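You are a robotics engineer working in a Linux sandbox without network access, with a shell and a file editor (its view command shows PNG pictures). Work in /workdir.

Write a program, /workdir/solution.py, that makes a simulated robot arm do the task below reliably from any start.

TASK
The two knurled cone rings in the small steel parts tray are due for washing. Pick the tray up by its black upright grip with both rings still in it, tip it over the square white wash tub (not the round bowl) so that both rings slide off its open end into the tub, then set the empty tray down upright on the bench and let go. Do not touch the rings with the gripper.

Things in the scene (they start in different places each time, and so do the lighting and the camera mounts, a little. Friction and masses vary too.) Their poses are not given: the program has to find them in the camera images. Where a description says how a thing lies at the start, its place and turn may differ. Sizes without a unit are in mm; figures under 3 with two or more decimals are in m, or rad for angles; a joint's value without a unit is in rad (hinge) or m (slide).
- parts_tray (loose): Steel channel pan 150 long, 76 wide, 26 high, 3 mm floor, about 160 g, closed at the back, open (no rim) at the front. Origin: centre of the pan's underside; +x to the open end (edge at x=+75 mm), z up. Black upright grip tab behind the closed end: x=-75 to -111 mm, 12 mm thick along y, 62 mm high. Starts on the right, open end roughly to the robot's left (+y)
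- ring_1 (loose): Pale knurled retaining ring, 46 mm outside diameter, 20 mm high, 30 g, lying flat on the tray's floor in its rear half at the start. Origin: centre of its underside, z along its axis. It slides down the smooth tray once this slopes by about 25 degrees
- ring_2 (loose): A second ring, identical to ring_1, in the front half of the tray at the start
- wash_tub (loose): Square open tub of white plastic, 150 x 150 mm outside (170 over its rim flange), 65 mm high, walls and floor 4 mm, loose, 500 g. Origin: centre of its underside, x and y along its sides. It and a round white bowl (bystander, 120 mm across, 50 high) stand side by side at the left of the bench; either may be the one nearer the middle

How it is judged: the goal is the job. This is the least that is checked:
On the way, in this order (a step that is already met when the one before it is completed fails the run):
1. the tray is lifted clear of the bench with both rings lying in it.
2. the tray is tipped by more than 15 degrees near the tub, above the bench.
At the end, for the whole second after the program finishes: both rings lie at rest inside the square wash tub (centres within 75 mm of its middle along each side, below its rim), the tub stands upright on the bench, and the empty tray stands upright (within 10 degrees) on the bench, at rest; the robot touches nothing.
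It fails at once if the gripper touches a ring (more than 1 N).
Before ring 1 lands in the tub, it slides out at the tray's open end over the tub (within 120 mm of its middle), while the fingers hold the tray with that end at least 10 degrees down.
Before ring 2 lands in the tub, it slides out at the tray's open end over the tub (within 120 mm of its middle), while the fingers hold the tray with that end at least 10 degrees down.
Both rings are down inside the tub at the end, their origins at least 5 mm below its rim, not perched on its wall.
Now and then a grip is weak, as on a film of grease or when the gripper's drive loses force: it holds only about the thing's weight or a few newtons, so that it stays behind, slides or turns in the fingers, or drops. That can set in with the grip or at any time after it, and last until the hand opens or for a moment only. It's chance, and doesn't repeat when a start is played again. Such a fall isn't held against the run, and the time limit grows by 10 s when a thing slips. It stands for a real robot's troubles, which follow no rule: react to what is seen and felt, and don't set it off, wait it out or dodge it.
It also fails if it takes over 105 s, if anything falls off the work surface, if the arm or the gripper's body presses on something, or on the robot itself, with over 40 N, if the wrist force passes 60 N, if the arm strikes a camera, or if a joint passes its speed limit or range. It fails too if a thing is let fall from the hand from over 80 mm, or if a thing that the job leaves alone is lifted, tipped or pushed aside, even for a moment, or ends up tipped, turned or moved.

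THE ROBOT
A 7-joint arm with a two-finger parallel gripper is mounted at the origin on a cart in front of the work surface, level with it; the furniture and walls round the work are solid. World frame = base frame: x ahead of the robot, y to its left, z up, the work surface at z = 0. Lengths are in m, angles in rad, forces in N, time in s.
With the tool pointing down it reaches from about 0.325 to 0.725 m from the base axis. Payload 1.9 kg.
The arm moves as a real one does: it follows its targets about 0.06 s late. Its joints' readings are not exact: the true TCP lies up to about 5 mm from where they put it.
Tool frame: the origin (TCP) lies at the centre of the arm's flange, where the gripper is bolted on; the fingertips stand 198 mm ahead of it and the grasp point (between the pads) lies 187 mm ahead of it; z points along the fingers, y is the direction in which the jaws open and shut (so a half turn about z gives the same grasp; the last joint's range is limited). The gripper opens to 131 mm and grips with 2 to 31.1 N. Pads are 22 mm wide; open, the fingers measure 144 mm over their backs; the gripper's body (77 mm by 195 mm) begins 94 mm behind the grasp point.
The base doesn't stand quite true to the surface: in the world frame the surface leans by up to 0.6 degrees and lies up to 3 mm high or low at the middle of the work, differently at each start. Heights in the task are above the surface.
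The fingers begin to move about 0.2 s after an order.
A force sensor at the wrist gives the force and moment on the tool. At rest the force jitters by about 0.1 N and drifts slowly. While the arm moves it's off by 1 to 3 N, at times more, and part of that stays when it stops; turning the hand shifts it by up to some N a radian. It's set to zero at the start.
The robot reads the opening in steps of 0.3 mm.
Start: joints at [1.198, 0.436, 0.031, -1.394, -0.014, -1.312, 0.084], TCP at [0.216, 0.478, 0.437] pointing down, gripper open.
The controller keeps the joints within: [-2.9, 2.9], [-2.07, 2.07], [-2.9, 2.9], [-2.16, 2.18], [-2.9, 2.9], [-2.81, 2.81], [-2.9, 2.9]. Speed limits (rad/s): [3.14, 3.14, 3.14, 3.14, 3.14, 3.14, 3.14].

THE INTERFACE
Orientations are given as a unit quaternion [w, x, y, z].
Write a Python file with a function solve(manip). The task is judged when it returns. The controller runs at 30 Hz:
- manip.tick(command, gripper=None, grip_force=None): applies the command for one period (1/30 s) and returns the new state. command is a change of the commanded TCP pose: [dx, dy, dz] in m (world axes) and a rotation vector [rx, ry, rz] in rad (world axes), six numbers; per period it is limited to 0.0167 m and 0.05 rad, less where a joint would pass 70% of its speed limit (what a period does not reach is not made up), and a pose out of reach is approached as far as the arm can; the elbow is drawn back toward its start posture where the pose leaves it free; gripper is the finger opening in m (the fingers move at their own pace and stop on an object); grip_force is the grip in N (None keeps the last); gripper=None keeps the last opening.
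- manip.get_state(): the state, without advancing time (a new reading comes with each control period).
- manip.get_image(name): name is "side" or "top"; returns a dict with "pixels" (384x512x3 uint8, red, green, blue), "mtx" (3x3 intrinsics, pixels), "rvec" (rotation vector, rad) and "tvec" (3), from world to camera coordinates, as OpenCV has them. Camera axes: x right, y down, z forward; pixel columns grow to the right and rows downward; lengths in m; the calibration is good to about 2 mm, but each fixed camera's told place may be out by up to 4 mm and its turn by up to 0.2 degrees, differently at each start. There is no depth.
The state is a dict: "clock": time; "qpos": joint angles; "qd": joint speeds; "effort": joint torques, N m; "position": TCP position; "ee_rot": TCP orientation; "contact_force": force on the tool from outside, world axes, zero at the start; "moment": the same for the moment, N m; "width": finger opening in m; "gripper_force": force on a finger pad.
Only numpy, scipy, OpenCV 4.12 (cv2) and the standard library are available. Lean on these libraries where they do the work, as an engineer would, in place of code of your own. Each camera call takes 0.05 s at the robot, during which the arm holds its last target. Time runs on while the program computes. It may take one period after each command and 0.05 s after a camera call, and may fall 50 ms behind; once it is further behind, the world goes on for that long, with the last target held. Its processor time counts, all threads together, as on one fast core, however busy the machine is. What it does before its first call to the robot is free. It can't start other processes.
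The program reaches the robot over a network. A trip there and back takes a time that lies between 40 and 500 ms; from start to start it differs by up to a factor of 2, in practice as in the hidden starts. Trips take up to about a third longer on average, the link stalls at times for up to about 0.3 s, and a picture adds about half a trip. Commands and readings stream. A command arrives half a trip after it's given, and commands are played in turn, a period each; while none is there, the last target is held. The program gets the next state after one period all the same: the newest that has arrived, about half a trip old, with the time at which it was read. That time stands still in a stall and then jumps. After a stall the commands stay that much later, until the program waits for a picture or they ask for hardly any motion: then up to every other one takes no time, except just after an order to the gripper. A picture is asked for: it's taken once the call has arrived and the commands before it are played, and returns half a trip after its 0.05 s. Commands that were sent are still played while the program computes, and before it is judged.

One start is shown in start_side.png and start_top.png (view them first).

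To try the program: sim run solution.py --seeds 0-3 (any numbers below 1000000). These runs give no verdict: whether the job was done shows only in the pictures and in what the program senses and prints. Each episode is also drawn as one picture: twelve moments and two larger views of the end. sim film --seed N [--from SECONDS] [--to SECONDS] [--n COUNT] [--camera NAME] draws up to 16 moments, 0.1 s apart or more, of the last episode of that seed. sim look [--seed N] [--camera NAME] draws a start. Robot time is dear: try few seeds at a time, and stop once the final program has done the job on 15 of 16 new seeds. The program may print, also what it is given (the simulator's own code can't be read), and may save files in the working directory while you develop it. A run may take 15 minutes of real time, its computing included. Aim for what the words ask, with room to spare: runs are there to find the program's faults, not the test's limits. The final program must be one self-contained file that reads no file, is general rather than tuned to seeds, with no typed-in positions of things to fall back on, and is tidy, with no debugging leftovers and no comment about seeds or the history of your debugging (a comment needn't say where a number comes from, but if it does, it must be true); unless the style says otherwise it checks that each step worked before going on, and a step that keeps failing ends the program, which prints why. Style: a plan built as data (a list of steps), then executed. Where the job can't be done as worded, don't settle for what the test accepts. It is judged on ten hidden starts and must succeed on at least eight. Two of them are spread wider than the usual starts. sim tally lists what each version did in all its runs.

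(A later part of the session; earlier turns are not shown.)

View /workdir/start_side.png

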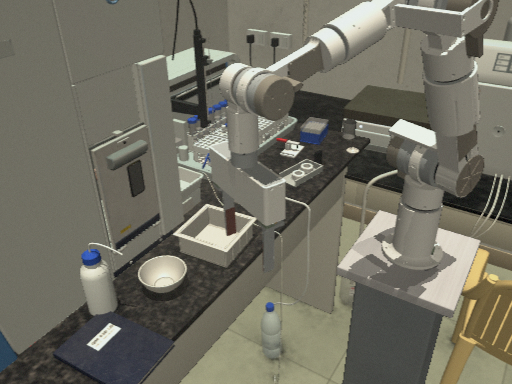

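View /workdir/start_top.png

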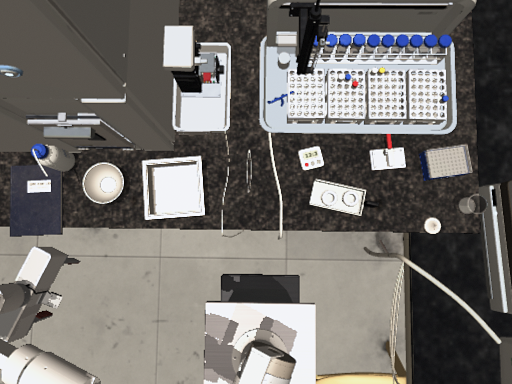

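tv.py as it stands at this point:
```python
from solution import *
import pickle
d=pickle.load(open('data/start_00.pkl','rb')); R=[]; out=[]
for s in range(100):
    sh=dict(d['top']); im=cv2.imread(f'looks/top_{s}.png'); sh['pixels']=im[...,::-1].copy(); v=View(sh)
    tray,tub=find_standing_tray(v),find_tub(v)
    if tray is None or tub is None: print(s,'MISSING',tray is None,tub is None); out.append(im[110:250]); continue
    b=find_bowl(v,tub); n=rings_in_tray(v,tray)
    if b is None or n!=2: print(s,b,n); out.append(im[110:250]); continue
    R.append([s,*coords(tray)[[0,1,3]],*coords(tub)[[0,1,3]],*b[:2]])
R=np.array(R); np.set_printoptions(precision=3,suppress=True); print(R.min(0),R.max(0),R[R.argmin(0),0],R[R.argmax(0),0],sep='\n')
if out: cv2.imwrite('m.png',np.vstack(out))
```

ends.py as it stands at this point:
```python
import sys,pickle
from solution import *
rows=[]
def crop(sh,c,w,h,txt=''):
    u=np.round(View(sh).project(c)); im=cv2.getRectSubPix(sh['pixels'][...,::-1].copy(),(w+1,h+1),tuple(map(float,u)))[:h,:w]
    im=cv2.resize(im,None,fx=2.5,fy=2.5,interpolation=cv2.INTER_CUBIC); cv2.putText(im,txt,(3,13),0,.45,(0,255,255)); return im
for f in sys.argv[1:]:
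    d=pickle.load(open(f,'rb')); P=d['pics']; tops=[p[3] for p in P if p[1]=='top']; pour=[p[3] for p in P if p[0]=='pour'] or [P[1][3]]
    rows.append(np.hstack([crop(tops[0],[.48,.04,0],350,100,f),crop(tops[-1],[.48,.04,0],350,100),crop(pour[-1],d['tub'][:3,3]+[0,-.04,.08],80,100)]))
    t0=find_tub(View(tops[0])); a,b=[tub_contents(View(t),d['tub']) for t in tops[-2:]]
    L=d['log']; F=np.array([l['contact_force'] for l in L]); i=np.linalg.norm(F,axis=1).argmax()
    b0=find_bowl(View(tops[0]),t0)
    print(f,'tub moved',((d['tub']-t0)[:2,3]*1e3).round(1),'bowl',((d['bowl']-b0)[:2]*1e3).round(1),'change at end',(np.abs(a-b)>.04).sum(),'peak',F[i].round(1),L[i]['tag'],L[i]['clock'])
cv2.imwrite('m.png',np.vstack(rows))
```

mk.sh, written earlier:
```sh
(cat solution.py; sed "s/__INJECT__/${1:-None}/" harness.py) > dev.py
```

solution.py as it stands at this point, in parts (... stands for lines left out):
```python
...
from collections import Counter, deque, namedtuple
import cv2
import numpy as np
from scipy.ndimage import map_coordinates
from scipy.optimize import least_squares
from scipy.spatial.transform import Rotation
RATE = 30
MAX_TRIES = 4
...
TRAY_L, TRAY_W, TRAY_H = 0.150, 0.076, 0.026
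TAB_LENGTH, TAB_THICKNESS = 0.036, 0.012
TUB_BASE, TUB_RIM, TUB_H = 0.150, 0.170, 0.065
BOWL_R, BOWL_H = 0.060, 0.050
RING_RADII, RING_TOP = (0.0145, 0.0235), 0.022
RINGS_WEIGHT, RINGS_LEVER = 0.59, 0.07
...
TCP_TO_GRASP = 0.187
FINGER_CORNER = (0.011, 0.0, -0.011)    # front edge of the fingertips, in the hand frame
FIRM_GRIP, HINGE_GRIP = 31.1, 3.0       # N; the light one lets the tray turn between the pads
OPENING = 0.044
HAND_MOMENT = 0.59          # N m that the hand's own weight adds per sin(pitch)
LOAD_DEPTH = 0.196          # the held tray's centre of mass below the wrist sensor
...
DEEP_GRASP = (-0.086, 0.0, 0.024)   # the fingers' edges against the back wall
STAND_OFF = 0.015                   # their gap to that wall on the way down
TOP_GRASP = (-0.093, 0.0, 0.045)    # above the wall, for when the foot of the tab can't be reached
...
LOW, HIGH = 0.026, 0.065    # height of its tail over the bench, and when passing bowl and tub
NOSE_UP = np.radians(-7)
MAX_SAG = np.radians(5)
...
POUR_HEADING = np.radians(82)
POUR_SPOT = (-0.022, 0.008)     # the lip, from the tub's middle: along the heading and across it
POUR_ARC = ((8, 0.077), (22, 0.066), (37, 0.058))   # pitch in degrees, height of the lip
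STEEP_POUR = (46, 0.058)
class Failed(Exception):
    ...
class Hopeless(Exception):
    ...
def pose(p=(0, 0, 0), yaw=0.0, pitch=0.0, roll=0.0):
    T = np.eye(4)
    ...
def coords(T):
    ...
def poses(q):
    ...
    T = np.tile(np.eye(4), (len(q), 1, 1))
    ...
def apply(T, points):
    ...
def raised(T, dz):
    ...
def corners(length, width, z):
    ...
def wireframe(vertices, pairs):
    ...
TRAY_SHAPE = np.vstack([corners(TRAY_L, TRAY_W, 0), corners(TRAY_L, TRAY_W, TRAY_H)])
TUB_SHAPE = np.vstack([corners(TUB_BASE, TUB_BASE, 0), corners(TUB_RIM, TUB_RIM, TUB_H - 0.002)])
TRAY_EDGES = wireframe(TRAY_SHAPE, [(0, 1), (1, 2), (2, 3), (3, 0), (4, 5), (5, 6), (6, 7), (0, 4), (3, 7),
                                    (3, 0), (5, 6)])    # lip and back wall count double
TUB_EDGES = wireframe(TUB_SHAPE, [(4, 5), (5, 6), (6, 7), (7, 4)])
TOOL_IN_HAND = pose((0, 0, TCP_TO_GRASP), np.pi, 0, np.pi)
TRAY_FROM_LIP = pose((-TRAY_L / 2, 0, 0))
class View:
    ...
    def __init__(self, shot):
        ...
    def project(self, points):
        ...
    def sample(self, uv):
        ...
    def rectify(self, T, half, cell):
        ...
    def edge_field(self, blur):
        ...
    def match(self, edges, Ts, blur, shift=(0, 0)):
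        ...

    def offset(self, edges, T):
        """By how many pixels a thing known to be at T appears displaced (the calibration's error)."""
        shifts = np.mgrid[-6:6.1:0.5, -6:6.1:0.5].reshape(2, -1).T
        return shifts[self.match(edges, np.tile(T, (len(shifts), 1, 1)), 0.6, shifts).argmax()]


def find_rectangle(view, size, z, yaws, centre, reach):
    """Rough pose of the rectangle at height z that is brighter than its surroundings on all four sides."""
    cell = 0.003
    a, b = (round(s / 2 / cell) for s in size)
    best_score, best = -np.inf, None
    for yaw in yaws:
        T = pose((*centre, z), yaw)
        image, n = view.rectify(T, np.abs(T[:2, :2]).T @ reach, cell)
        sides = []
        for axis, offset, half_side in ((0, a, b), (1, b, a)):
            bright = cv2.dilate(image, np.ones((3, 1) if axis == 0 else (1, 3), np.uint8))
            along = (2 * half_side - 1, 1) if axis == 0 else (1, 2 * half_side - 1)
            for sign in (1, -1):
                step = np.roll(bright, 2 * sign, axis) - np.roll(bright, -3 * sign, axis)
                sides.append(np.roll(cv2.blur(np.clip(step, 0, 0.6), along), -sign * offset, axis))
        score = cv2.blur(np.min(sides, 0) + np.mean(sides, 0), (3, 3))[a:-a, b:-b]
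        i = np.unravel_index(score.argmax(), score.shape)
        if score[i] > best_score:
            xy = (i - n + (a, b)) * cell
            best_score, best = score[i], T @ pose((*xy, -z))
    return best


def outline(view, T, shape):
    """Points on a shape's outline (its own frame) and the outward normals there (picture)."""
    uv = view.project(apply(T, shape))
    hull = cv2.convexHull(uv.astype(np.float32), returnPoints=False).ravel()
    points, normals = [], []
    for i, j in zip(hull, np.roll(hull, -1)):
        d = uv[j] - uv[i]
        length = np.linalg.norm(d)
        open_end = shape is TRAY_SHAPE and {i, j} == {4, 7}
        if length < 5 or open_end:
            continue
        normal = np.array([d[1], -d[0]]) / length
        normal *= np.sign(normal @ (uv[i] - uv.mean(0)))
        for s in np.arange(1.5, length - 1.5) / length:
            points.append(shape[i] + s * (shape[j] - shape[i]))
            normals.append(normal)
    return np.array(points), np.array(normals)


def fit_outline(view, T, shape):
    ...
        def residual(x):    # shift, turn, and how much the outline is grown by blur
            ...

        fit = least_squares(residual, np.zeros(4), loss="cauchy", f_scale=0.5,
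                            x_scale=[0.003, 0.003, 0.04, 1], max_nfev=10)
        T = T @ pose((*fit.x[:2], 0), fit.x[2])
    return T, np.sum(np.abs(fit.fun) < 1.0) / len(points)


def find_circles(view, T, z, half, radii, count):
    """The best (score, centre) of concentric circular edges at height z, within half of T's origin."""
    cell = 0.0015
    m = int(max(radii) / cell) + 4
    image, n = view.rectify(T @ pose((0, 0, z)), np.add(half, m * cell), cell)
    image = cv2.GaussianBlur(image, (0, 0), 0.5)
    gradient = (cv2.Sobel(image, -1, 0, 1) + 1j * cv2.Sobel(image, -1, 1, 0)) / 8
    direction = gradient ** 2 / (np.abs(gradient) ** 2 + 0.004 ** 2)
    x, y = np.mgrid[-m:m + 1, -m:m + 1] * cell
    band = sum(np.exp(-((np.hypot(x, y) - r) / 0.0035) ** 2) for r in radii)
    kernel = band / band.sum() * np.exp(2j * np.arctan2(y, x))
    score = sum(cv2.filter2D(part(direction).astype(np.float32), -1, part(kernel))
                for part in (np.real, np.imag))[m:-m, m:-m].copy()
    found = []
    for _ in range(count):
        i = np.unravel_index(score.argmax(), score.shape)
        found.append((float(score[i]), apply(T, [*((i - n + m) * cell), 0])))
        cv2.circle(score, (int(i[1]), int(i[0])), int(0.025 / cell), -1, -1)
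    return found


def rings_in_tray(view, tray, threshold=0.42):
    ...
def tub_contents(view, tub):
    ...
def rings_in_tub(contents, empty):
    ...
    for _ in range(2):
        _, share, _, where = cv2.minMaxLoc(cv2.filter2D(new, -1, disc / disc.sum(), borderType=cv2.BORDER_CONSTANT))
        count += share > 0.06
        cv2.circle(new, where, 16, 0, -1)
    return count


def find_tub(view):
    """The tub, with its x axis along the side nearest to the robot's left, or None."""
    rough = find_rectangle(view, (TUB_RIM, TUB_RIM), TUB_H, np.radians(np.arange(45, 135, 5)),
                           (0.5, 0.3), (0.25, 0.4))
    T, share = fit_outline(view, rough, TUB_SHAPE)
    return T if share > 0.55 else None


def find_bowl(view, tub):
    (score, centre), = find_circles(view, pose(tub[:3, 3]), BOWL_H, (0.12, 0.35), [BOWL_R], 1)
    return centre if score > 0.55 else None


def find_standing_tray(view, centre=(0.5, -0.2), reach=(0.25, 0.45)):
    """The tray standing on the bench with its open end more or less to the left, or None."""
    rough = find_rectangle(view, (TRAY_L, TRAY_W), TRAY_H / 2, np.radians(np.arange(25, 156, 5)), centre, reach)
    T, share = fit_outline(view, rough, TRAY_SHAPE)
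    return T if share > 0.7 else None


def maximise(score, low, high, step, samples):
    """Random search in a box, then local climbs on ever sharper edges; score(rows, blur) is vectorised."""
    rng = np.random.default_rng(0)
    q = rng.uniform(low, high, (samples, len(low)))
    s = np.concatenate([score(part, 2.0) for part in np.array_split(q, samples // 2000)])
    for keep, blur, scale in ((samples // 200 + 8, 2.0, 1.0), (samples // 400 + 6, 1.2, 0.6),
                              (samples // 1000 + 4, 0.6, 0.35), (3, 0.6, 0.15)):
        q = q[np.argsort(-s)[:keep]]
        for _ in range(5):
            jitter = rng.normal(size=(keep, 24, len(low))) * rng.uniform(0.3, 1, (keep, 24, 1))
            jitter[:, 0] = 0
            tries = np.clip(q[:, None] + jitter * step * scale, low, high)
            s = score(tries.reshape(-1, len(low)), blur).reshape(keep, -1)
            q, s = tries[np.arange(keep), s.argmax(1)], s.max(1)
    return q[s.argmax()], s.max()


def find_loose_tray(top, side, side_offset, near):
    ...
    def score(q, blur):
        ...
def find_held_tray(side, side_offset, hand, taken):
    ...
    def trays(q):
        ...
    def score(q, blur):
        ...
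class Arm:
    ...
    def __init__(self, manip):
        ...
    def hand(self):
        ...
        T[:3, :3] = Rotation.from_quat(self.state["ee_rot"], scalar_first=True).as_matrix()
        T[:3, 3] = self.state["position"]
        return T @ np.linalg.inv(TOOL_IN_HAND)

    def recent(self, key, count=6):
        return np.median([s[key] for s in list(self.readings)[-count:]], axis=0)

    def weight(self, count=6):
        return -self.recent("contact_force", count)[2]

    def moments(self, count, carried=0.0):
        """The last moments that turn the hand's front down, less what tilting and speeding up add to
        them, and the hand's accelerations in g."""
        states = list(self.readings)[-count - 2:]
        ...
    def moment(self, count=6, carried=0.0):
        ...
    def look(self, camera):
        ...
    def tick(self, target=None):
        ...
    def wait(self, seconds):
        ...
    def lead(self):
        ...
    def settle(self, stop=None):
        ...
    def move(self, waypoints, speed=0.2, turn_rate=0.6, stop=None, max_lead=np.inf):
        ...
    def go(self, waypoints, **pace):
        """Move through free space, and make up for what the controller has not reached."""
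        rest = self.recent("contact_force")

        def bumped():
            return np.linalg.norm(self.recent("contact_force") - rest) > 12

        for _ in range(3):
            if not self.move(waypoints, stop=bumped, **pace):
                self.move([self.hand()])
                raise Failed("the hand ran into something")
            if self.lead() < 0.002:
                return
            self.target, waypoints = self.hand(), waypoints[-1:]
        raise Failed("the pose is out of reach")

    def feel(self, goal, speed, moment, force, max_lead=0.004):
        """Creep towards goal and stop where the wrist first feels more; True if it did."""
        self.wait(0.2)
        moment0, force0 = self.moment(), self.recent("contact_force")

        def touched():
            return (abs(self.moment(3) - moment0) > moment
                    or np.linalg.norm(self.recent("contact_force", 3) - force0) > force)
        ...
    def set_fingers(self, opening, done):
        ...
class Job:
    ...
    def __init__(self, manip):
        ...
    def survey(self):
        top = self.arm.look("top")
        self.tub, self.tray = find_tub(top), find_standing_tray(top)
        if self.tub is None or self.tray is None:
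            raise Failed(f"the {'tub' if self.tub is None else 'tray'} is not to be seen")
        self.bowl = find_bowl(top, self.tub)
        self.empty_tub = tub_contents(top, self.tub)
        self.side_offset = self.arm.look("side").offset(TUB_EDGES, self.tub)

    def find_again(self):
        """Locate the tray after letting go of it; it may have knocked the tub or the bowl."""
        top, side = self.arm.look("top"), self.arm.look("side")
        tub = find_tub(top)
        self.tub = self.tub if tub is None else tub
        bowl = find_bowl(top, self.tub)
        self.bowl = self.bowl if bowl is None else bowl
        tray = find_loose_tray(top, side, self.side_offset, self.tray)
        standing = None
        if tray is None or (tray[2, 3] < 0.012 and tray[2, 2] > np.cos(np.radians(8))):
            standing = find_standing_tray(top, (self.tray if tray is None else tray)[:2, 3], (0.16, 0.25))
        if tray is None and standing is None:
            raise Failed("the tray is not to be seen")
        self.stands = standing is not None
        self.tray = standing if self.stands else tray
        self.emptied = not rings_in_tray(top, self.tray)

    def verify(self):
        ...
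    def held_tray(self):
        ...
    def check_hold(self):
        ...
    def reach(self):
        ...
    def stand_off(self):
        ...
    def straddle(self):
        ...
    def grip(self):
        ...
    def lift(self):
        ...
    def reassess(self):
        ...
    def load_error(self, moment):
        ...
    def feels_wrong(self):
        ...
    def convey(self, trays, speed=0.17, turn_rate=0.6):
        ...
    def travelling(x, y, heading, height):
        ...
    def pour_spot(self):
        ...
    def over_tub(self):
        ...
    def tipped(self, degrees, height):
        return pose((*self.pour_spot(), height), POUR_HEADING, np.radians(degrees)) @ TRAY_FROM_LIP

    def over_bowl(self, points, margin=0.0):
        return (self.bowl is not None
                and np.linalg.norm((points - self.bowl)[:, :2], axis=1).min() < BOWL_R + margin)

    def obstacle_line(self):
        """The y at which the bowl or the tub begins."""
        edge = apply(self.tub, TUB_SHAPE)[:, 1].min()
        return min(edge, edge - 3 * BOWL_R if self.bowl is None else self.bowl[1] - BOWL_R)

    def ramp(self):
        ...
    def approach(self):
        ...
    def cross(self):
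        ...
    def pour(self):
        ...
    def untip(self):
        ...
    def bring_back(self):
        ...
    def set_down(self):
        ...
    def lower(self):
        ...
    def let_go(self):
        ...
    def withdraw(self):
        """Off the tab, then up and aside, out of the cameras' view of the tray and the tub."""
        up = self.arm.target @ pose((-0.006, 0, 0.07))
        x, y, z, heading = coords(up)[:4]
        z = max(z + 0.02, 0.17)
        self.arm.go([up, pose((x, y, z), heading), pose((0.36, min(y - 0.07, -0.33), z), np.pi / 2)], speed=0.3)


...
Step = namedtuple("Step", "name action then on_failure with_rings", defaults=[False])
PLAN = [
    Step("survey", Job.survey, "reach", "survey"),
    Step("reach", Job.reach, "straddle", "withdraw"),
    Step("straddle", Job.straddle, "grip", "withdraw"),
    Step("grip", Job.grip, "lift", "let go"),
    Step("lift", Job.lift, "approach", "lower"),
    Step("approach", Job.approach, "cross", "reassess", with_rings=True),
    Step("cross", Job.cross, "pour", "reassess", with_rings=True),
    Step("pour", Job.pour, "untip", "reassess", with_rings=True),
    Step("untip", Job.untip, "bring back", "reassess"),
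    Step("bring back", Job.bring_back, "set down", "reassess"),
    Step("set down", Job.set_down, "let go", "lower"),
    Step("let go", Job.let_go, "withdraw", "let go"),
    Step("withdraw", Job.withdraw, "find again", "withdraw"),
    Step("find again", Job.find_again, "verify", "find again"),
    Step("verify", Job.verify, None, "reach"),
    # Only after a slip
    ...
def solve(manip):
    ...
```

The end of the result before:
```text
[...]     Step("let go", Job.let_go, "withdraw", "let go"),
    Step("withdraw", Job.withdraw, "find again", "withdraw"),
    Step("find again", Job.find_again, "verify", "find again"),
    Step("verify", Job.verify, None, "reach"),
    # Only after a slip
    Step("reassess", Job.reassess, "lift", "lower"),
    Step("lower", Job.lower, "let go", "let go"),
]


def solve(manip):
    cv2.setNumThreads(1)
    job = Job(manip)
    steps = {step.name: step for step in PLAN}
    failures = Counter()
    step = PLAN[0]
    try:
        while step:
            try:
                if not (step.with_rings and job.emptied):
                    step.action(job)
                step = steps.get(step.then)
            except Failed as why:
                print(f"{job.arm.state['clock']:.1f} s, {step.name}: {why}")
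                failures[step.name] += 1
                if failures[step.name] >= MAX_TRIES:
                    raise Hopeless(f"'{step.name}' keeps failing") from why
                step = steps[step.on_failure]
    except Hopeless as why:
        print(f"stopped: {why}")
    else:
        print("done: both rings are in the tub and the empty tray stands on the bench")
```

```bash
cd /workdir; python3 - <<'E'
from solution import *
import pickle
d=pickle.load(open('data/start_00.pkl','rb')); out=[]
for s in (38,48,49,73,52,31):
    sh=dict(d['top']); im=cv2.imread(f'looks/top_{s}.png'); sh['pixels']=im[...,::-1].copy(); v=View(sh)
    r=find_rectangle(v,(TRAY_L,TRAY_W),TRAY_H/2,np.radians(np.arange(25,156,5)),(.5,-.2),(.25,.45)); T,share=fit_outline(v,r,TRAY_SHAPE)
    print(s,coords(r).round(3),coords(T).round(3),share,[round(c[0],2) for c in find_circles(v,T,RING_TOP,(.06,.016),RING_RADII,2)])
    im=cv2.resize(im[120:260,240:500],None,fx=3,fy=3,interpolation=cv2.INTER_NEAREST)
    for u in v.project(apply(T,outline(v,T,TRAY_SHAPE)[0]))[::3]: cv2.circle(im,(int((u[0]-240)*3+1),int((u[1]-120)*3+1)),1,(0,0,255),-1)
    out.append(im)
cv2.imwrite('m.png',np.vstack([np.hstack(out[i:i+2]) for i in (0,2,4)]))
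E
```

View /workdir/m.png

```text
38 [ 0.524 -0.577  0.     1.658  0.     0.   ] [ 0.527 -0.586  0.     1.701  0.     0.   ] 0.7183098591549296 [0.2, 0.15]
48 [ 0.534 -0.55   0.     1.745  0.     0.   ] [ 0.537 -0.563  0.     1.725  0.     0.   ] 0.6950354609929078 [0.21, 0.18]
49 [ 0.517 -0.572  0.     1.658  0.     0.   ] [ 0.519 -0.585  0.     1.677  0.     0.   ] 0.6971830985915493 [0.19, 0.18]
73 [ 0.477 -0.2    0.     2.269  0.     0.   ] [ 0.477 -0.2    0.     2.303  0.     0.   ] 1.0 [0.69, 0.65]
52 [ 0.453 -0.173  0.     1.047  0.     0.   ] [ 0.453 -0.172  0.     1.051  0.     0.   ] 0.993103448275862 [0.8, 0.78]
31 [ 0.433 -0.393  0.     1.309  0.     0.   ] [ 0.433 -0.39   0.     1.301  0.     0.   ] 0.993103448275862 [0.66, 0.64]
```

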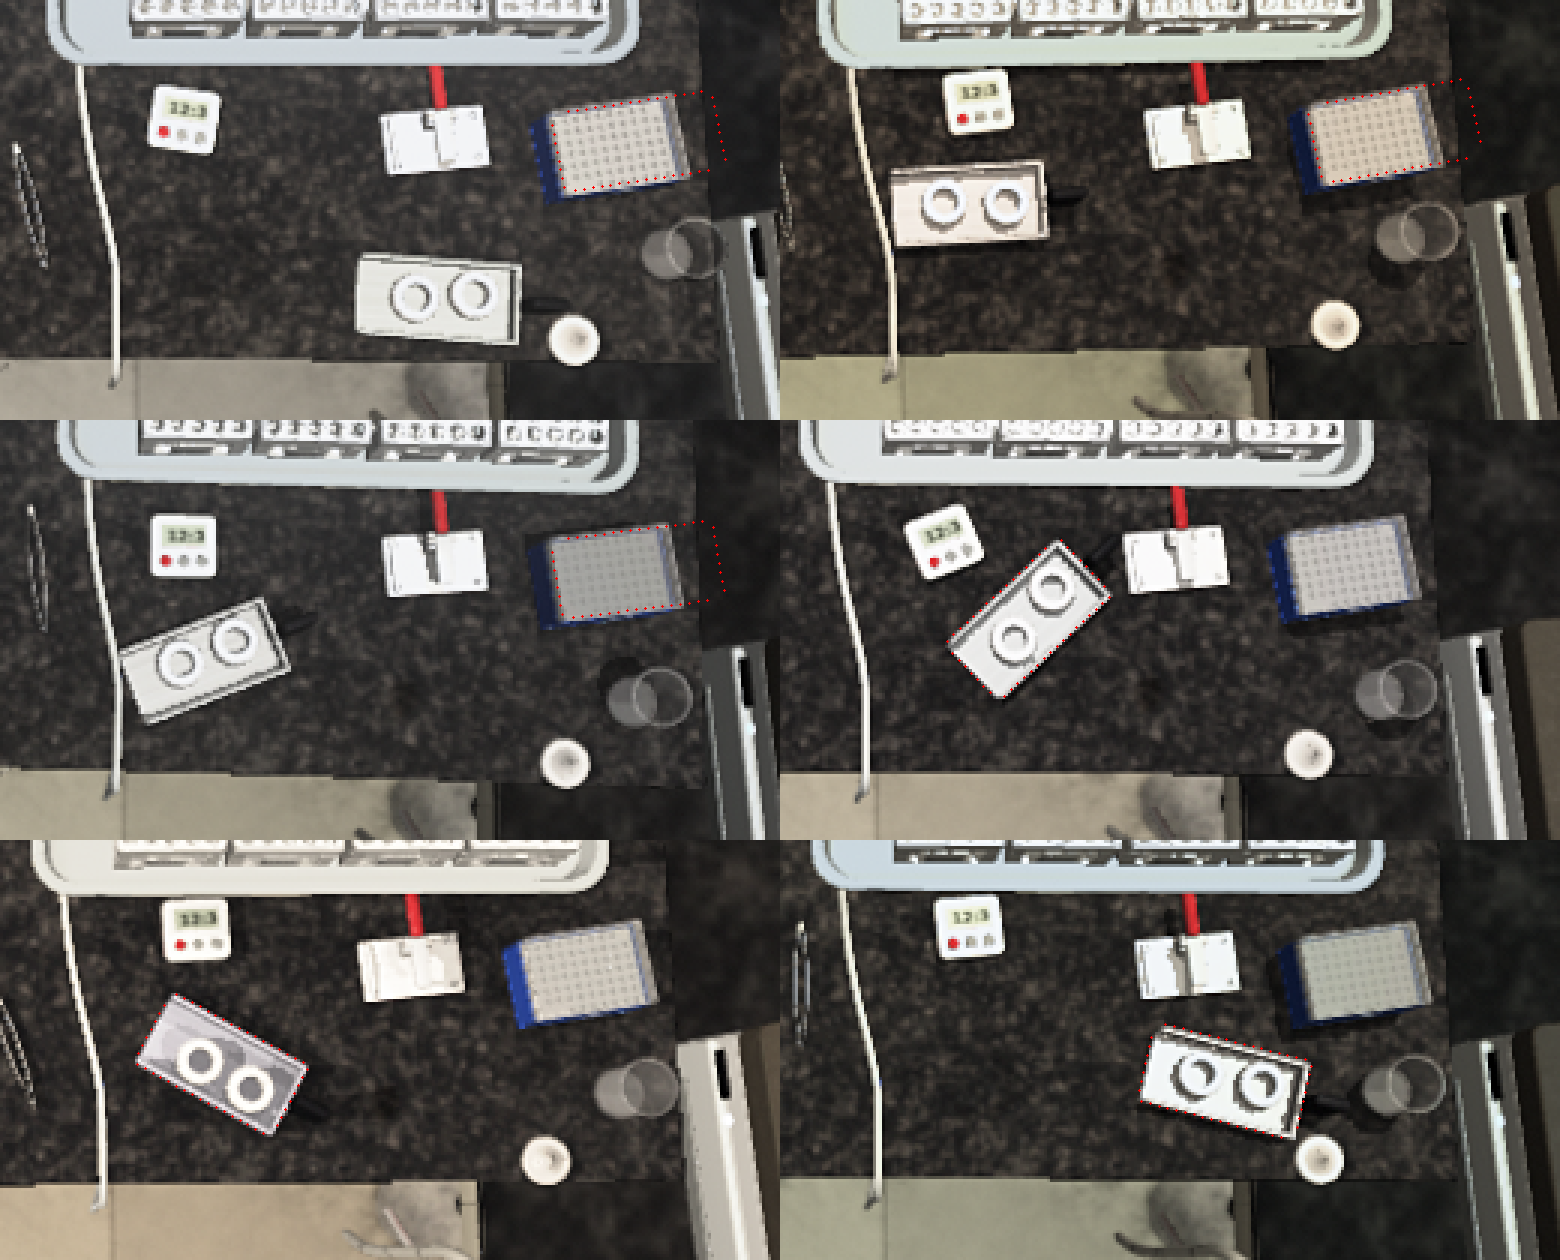

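```bash
cd /workdir; python3 - <<'E'
s=open('solution.py').read()
def rep(a,b):
    global s
    assert s.count(a)==1,a
    s=s.replace(a,b)
def between(a,b,new):
    global s
    i=s.index(a); j=s.index(b,i) if b else len(s); s=s[:i]+new+s[j:]
rep('''def find_rectangle(view, size, z, yaws, centre, reach):
    """Rough pose of the rectangle at height z that is brighter than its surroundings on all four sides."""''',
'''def find_rectangles(view, size, z, yaws, centre, reach):
    """Rough poses of the few rectangles at height z that best stand out bright on all four sides."""''')
rep("    best_score, best = -np.inf, None\n","    peaks = []\n")
between("        i = np.unravel_index(score.argmax(), score.shape)\n        if score[i] > best_score","def outline",'''        for _ in range(3):
            _, best, _, (column, row) = cv2.minMaxLoc(score)
            peaks.append((best, T @ pose((*(((row, column) - n + (a, b)) * cell), -z))))
            score[max(0, row - 12):row + 13, max(0, column - 12):column + 13] = -1
    chosen = []
    for _, T in sorted(peaks, key=lambda peak: -peak[0]):
        if all(np.linalg.norm((T - other)[:2, 3]) > 0.03 for other in chosen):
            chosen.append(T)
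    return chosen[:4]


''')
rep('''def find_circles(''','''def best_fit(view, candidates, shape, least_share):
    T, share = max((fit_outline(view, T, shape) for T in candidates), key=lambda fit: fit[1])
    return T if share > least_share else None


def find_circles(''')
between("    rough = find_rectangle(view, (TUB_RIM","def find_bowl",'''    candidates = find_rectangles(view, (TUB_RIM, TUB_RIM), TUB_H, np.radians(np.arange(45, 135, 5)),
                                 (0.5, 0.3), (0.25, 0.4))
    return best_fit(view, candidates, TUB_SHAPE, 0.6)


''')
between("    rough = find_rectangle(view, (TRAY_L","def maximise",'''    candidates = find_rectangles(view, (TRAY_L, TRAY_W), TRAY_H / 2, np.radians(np.arange(25, 156, 5)),
                                 centre, reach)
    return best_fit(view, candidates, TRAY_SHAPE, 0.76)


''')
rep('''is not to be seen")
        self.bowl = find_bowl''','''is not to be seen")
        if not rings_in_tray(top, self.tray):
            raise Failed("no ring is to be seen in the tray")
        self.bowl = find_bowl''')
rep("min(y - 0.07, -0.33)","min(y - 0.05, -0.33)")
rep("def weight(self, count=6):\n        return -self.recent(\"contact_force\", count)[2]","def weight(self):\n        return -self.recent(\"contact_force\")[2]")
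open('solution.py','w').write(s)
E
for s in $(seq 100 199); do p=$(sim look --seed $s --camera top | awk '{print $2}'); mv $p looks/top_$s.png; done
cat > tv.py <<'E'
from solution import *
import pickle,glob
d=pickle.load(open('data/start_00.pkl','rb')); R=[]; out=[]
for s in range(200):
    sh=dict(d['top']); im=cv2.imread(f'looks/top_{s}.png'); sh['pixels']=im[...,::-1].copy(); v=View(sh)
    tray,tub=find_standing_tray(v),find_tub(v)
    if tray is None or tub is None: print(s,'MISSING',tray is None,tub is None); out.append(im[110:250]); continue
    b=find_bowl(v,tub); n=rings_in_tray(v,tray)
    if b is None or n!=2: print(s,b,n); out.append(im[110:250]); continue
    R.append([s,*coords(tray)[[0,1,3]],*coords(tub)[[0,1,3]],*b[:2],fit_outline(v,tray,TRAY_SHAPE)[1],fit_outline(v,tub,TUB_SHAPE)[1],np.linalg.norm(b-tub[:3,3])])
R=np.array(R); np.set_printoptions(precision=3,suppress=True,linewidth=150); print(R.min(0),R.max(0),R[R.argmin(0),0],R[R.argmax(0),0],sep='\n')
if out: cv2.imwrite('m.png',np.vstack(out))
for f in glob.glob('nom1/*')+glob.glob('inj2/*'):
    d=pickle.load(open(f,'rb')); v=View([p[3] for p in d['pics'] if p[1]=='top'][-1]); T=find_standing_tray(v,d['home'][:2,3],(.16,.25)); print(f,None if T is None else (fit_outline(v,T,TRAY_SHAPE)[1],T[:2,3]-d['home'][:2,3]))
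E
python3 tv.py
```

```text
7 None 2
35 None 2
61 None 2
140 None 2
147 None 2
174 None 2
[ 0.     0.372 -0.39   1.051  0.407  0.201  1.276  0.382  0.166  0.812  0.724  0.16 ]
[199.      0.548  -0.058   2.303   0.489   0.452   1.806   0.511   0.516   1.      1.      0.249]
[  0. 142.  31.  52.  33. 189.  40.  98. 192. 139. 166. 131.]
[199.  13. 172.  73. 165. 170.  46. 148. 193.   0.   0. 160.]
nom1/r_552_81.pkl (np.float64(0.9583333333333334), array([ 0.004, -0.001]))
nom1/r_497_264.pkl (np.float64(0.9645390070921985), array([0.005, 0.002]))
nom1/r_537_143.pkl (np.float64(1.0), array([0.002, 0.001]))
nom1/r_463_92.pkl (np.float64(0.9583333333333334), array([0.002, 0.003]))
inj2/r_457_305.pkl (np.float64(1.0), array([-0.002,  0.005]))
inj2/r_473_176.pkl (np.float64(1.0), array([0.005, 0.004]))
inj2/r_434_210.pkl None
inj2/r_491_218.pkl (np.float64(1.0), array([0.   , 0.003]))
```

```bash
cd /workdir; python3 - <<'E'
from solution import *
import pickle
d=pickle.load(open('data/start_00.pkl','rb')); np.set_printoptions(precision=3,suppress=True)
for s in (7,35,61,140,147,174,166,139):
    sh=dict(d['top']); sh['pixels']=cv2.imread(f'looks/top_{s}.png')[...,::-1].copy(); v=View(sh)
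    print(s,[(coords(T)[[0,1,3]],round(float(q),2),round(float(v.match(TUB_EDGES,T[None],.6)[0]),2)) for T,q in (fit_outline(v,T,TUB_SHAPE) for T in find_rectangles(v,(TUB_RIM,TUB_RIM),TUB_H,np.radians(np.arange(45,135,5)),(.5,.3),(.25,.4)))])
E
```

View /workdir/m.png

```text
7 [(array([0.468, 0.454, 1.469]), 0.81, 0.89), (array([ 0.654, -0.061,  1.559]), 0.3, 0.11), (array([0.721, 0.193, 1.581]), 0.81, 0.71), (array([0.665, 0.193, 1.558]), 0.44, 0.33)]
35 [(array([0.433, 0.415, 1.36 ]), 0.73, 0.71), (array([0.705, 0.167, 1.548]), 0.78, 0.61), (array([ 0.37 , -0.152,  1.83 ]), 0.36, 0.17), (array([0.649, 0.17 , 1.521]), 0.47, 0.22)]
61 [(array([0.443, 0.43 , 1.584]), 0.83, 1.08), (array([0.714, 0.156, 1.576]), 0.85, 0.59), (array([ 0.483, -0.161,  0.992]), 0.19, 0.01), (array([0.444, 0.394, 1.584]), 0.65, 0.66)]
140 [(array([0.432, 0.251, 1.388]), 0.81, 1.05), (array([0.71 , 0.186, 1.541]), 0.82, 0.62), (array([ 0.662, -0.064,  1.552]), 0.42, 0.12), (array([0.656, 0.189, 1.524]), 0.48, 0.27)]
147 [(array([0.411, 0.436, 1.744]), 0.83, 0.89), (array([0.689, 0.187, 1.579]), 0.87, 0.57), (array([ 0.667, -0.061,  1.585]), 0.39, 0.06), (array([ 0.346, -0.117,  1.644]), 0.49, 0.01)]
174 [(array([0.425, 0.438, 1.424]), 0.76, 1.01), (array([ 0.679, -0.085,  1.323]), 0.32, 0.12), (array([0.68 , 0.166, 1.565]), 0.78, 0.44), (array([0.419, 0.401, 1.425]), 0.68, 0.7)]
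166 [(array([0.446, 0.421, 1.344]), 0.72, 0.79), (array([0.707, 0.174, 1.533]), 0.64, 0.41), (array([0.662, 0.177, 1.515]), 0.48, 0.21), (array([ 0.67 , -0.05 ,  1.548]), 0.22, -0.19)]
139 [(array([0.441, 0.227, 1.395]), 1.0, 1.02), (array([ 0.675, -0.093,  1.523]), 0.5, 0.37), (array([0.686, 0.154, 1.525]), 0.74, 0.47), (array([ 0.365, -0.134,  1.651]), 0.48, 0.16)]
```

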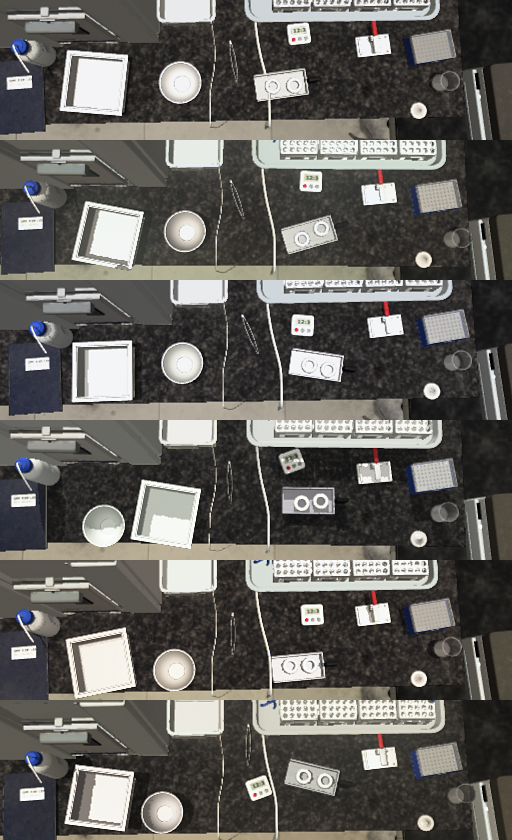

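```bash
cd /workdir; python3 - <<'E'
s=open('solution.py').read()
def rep(a,b):
    global s
    assert s.count(a)==1,a
    s=s.replace(a,b)
rep('''    for _, T in sorted(peaks, key=lambda peak: -peak[0]):
        if all(np.linalg.norm((T - other)[:2, 3]) > 0.03 for other in chosen):
            chosen.append(T)''','''    for score, T in sorted(peaks, key=lambda peak: -peak[0]):
        if all(np.linalg.norm((T - other)[:2, 3]) > 0.03 for _, other in chosen):
            chosen.append((score, T))''')
rep('"""Rough poses of the few rectangles at height z that best stand out bright on all four sides."""','"""Score and rough pose of the few rectangles at height z that best stand out bright on all four sides."""')
rep('''    T, share = max((fit_outline(view, T, shape) for T in candidates), key=lambda fit: fit[1])
''','''    """Of several pale boxes on the bench, the one that stands out best and has this shape; or None."""
    fits = [(score, *fit_outline(view, T, shape)) for score, T in candidates]
    _, T, share = max(fits, key=lambda fit: fit[0] / 2 + fit[2])
''')
open('solution.py','w').write(s)
E
cat >> tv.py <<'E'
import solution
M={True:[],False:[]}; bf=solution.best_fit
def spy(v,c,shape,l):
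    f=sorted([(sc/2+q,T) for sc,(T,q) in ((sc,fit_outline(v,T,shape)) for sc,T in c)],key=lambda x:-x[0])
    o=[a for a,T in f if np.linalg.norm((T-f[0][1])[:2,3])>.1]; M[shape is TRAY_SHAPE].append(round(float(f[0][0]-(o[0] if o else 0)),2))
solution.best_fit=spy
d=pickle.load(open('data/start_00.pkl','rb'))
for s in range(200):
    sh=dict(d['top']); sh['pixels']=cv2.imread(f'looks/top_{s}.png')[...,::-1].copy(); v=View(sh); find_standing_tray(v),find_tub(v)
print({k:sorted(m)[:6] for k,m in M.items()})
E
python3 tv.py
```

```text
[ 0.     0.372 -0.39   1.051  0.407  0.201  1.276  0.381  0.166  0.812  0.724  0.16 ]
[199.      0.548  -0.058   2.303   0.489   0.454   1.806   0.511   0.516   1.      1.      0.249]
[  0. 142.  31.  52.  33. 189.  40. 174. 192. 139. 166. 131.]
[199.  13. 172.  73. 165.   7.  46. 148. 193.   0.   0. 160.]
nom1/r_552_81.pkl (np.float64(0.9583333333333334), array([ 0.004, -0.001]))
nom1/r_497_264.pkl (np.float64(0.9645390070921985), array([0.005, 0.002]))
nom1/r_537_143.pkl (np.float64(1.0), array([0.002, 0.001]))
nom1/r_463_92.pkl (np.float64(0.9583333333333334), array([0.002, 0.003]))
inj2/r_457_305.pkl (np.float64(1.0), array([-0.002,  0.005]))
inj2/r_473_176.pkl (np.float64(1.0), array([0.005, 0.004]))
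inj2/r_434_210.pkl None
inj2/r_491_218.pkl (np.float64(1.0), array([0.   , 0.003]))
{True: [0.05, 0.09, 0.25, 0.25, 0.26, 0.27], False: [0.13, 0.13, 0.15, 0.16, 0.17, 0.18]}
```

```bash
cd /workdir; python3 - <<'E'
s=open('solution.py').read()
def rep(a,b):
    global s
    assert s.count(a)==1,a
    s=s.replace(a,b)
def between(a,b,new):
    global s
    i=s.index(a); j=s.index(b,i) if b else len(s); s=s[:i]+new+s[j:]
between("def best_fit","def find_circles",'''def best_fit(view, candidates, shape, least_share, accept):
    """Of several pale boxes on the bench, the accepted one that best stands out and has this shape; or None."""
    fits = [(score, *fit_outline(view, T, shape)) for score, T in candidates]
    fits.sort(key=lambda fit: -fit[0] / 2 - fit[2])
    return next((T for _, T, share in fits if share > least_share and accept(T)), None)


''')
rep("def find_tub(view):","def find_tub(view, accept=lambda T: True):")
rep("TUB_SHAPE, 0.6)","TUB_SHAPE, 0.55, accept)")
rep("reach=(0.25, 0.45)):","reach=(0.25, 0.45), accept=lambda T: True):")
rep("TRAY_SHAPE, 0.76)","TRAY_SHAPE, 0.74, accept)")
rep("def find_bowl(view, tub):\n",'def find_bowl(view, tub):\n    """The middle of the bowl beside this tub, or None."""\n')
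rep("score > 0.55 else None","score > 0.6 else None")
between("        self.tub, self.tray = find_tub(top)","        self.bowl = find_bowl",'''        self.tub = find_tub(top, accept=lambda T: find_bowl(top, T) is not None)
        if self.tub is None:
            raise Failed("no tub is to be seen beside a bowl")
        self.tray = find_standing_tray(top, accept=lambda T: rings_in_tray(top, T))
        if self.tray is None:
            raise Failed("no tray with rings is to be seen")
''')
rep("        tub = find_tub(top)\n","        tub = find_tub(top, accept=lambda T: np.linalg.norm((T - self.tub)[:2, 3]) < 0.08)\n")
between("        return (self.bowl is not None","    def obstacle_line",'''        return np.linalg.norm((points - self.bowl)[:, :2], axis=1).min() < BOWL_R + margin

''')
between("        edge = apply(self.tub","    def ramp",'''        return min(apply(self.tub, TUB_SHAPE)[:, 1].min(), self.bowl[1] - BOWL_R)

''')
open('solution.py','w').write(s)
t=open('tv.py').read().split('import solution\n')[0].replace("find_standing_tray(v),find_tub(v)","find_standing_tray(v,accept=lambda T:rings_in_tray(v,T)),find_tub(v,accept=lambda T:find_bowl(v,T) is not None)")
open('tv.py','w').write(t)
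E
python3 tv.py | head -8; rm data/r_*; sh mk.sh; sim run dev.py --seeds 31,73,165;  python3 ends.py data/r_*
```

View /workdir/m.png

```text
[ 0.     0.372 -0.39   1.051  0.407  0.201  1.276  0.381  0.166  0.812  0.724  0.16 ]
[199.      0.548  -0.058   2.303   0.489   0.454   1.806   0.511   0.516   1.      1.      0.249]
[  0. 142.  31.  52.  33. 189.  40. 174. 192. 139. 166. 131.]
[199.  13. 172.  73. 165.   7.  46. 148. 193.   0.   0. 160.]
nom1/r_552_81.pkl (np.float64(0.9583333333333334), array([ 0.004, -0.001]))
nom1/r_497_264.pkl (np.float64(0.9645390070921985), array([0.005, 0.002]))
nom1/r_537_143.pkl (np.float64(1.0), array([0.002, 0.001]))
nom1/r_463_92.pkl (np.float64(0.9583333333333334), array([0.002, 0.003]))
seed 31: ran (43.63 s, 0.67 s of it while the program computed)
  peaks (forces smoothed over 0.04 s; joint_speed as a share of its limit): {'wrist_N': 3.78, 'joint_speed': 0.49}
  printed:
      load [0.182 2.803] offs [ 4. -1.] [0.5 0. ]
      found [ 469. -399.    0.] [75.  0.  0.] True
    done: both rings are in the tub and the empty tray stands on the bench
    survey 0.3 | reach 0.3 | straddle 7.0 | grip 14.2 | lift 14.9 | approach 16.5 | cross 20.4 | pour 22.5 | untip 26.0 | bring back 28.7 | set down 34.9 | let go 38.1 | withdraw 38.9 | find again 40.8 | verify 40.8
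    lift:-0.5/0.00/2 approach:-0.1/0.00/2 cross:-0.7/0.01/2 pour:3.3/-0.06/0 untip:1.8/0.02/0 bring back:2.1/0.01/0 bring back:2.1/0.00/0
    data/r_461_401.pkl tub [0.47  0.241] q7max 2.45
seed 73: ran (46.19 s, 0.72 s of it while the program computed)
  peaks (forces smoothed over 0.04 s; joint_speed as a share of its limit): {'wrist_N': 3.7, 'joint_speed': 0.28}
  printed:
      load [0.188 2.751] offs [-0.5  0.5] [-0.5  1.5]
      found [ 506. -221.    0.] [133.   0.   0.] True
    done: both rings are in the tub and the empty tray stands on the bench
    survey 0.3 | reach 0.3 | straddle 6.7 | grip 13.8 | lift 14.5 | approach 16.4 | cross 21.3 | pour 24.4 | untip 28.1 | bring back 31.0 | set down 35.9 | let go 39.4 | withdraw 40.4 | find again 42.9 | verify 42.9
    lift:-0.2/0.00/2 approach:0.2/0.00/2 approach:0.7/0.00/2 cross:-0.8/0.00/2 pour:2.8/-0.06/0 untip:1.8/0.01/0 bring back:1.0/0.01/0
    data/r_510_223.pkl tub [0.47  0.358] q7max 2.54
seed 165: ran (48.27 s, 0.91 s of it while the program computed)
  peaks (forces smoothed over 0.04 s; joint_speed as a share of its limit): {'wrist_N': 4.58, 'joint_speed': 0.27}
  printed:
      load [0.157 1.93 ] offs [-1.   1.5] [-1.5  1. ]
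      found [ 419. -317.    0.] [95.  0.  0.] True
    done: both rings are in the tub and the empty tray stands on the bench
    survey 0.3 | reach 0.3 | straddle 7.5 | grip 15.9 | lift 16.7 | approach 18.6 | cross 22.4 | pour 25.7 | untip 29.7 | bring back 32.7 | set down 38.3 | let go 42.4 | withdraw 43.3 | find again 44.8 | verify 44.8
    lift:-0.8/0.00/1 approach:-0.4/0.02/2 cross:0.2/0.02/2 pour:2.2/-0.08/0 untip:1.6/0.02/0 bring back:1.1/0.03/0
    data/r_420_322.pkl tub [0.479 0.434] q7max 2.58
seed 31 drawn, picture: /workdir/pics/film_29_31.png
seed 73 drawn, picture: /workdir/pics/film_29_73.png
seed 165 drawn, picture: /workdir/pics/film_29_165.png
3 run
data/r_420_322.pkl tub moved [0.  0.1] bowl [0.  0.1] change at end 0 peak [-1.5  5.9 -0.2] reach 3.05
data/r_461_401.pkl tub moved [-0.  0.] bowl [-0.  0.] change at end 0 peak [ 0.6 -3.8 -2.6] bring back 31.15
data/r_510_223.pkl tub moved [0.  0.1] bowl [ 0.  -1.4] change at end 0 peak [-0.3  4.7 -1.5] bring back 32.8833
```

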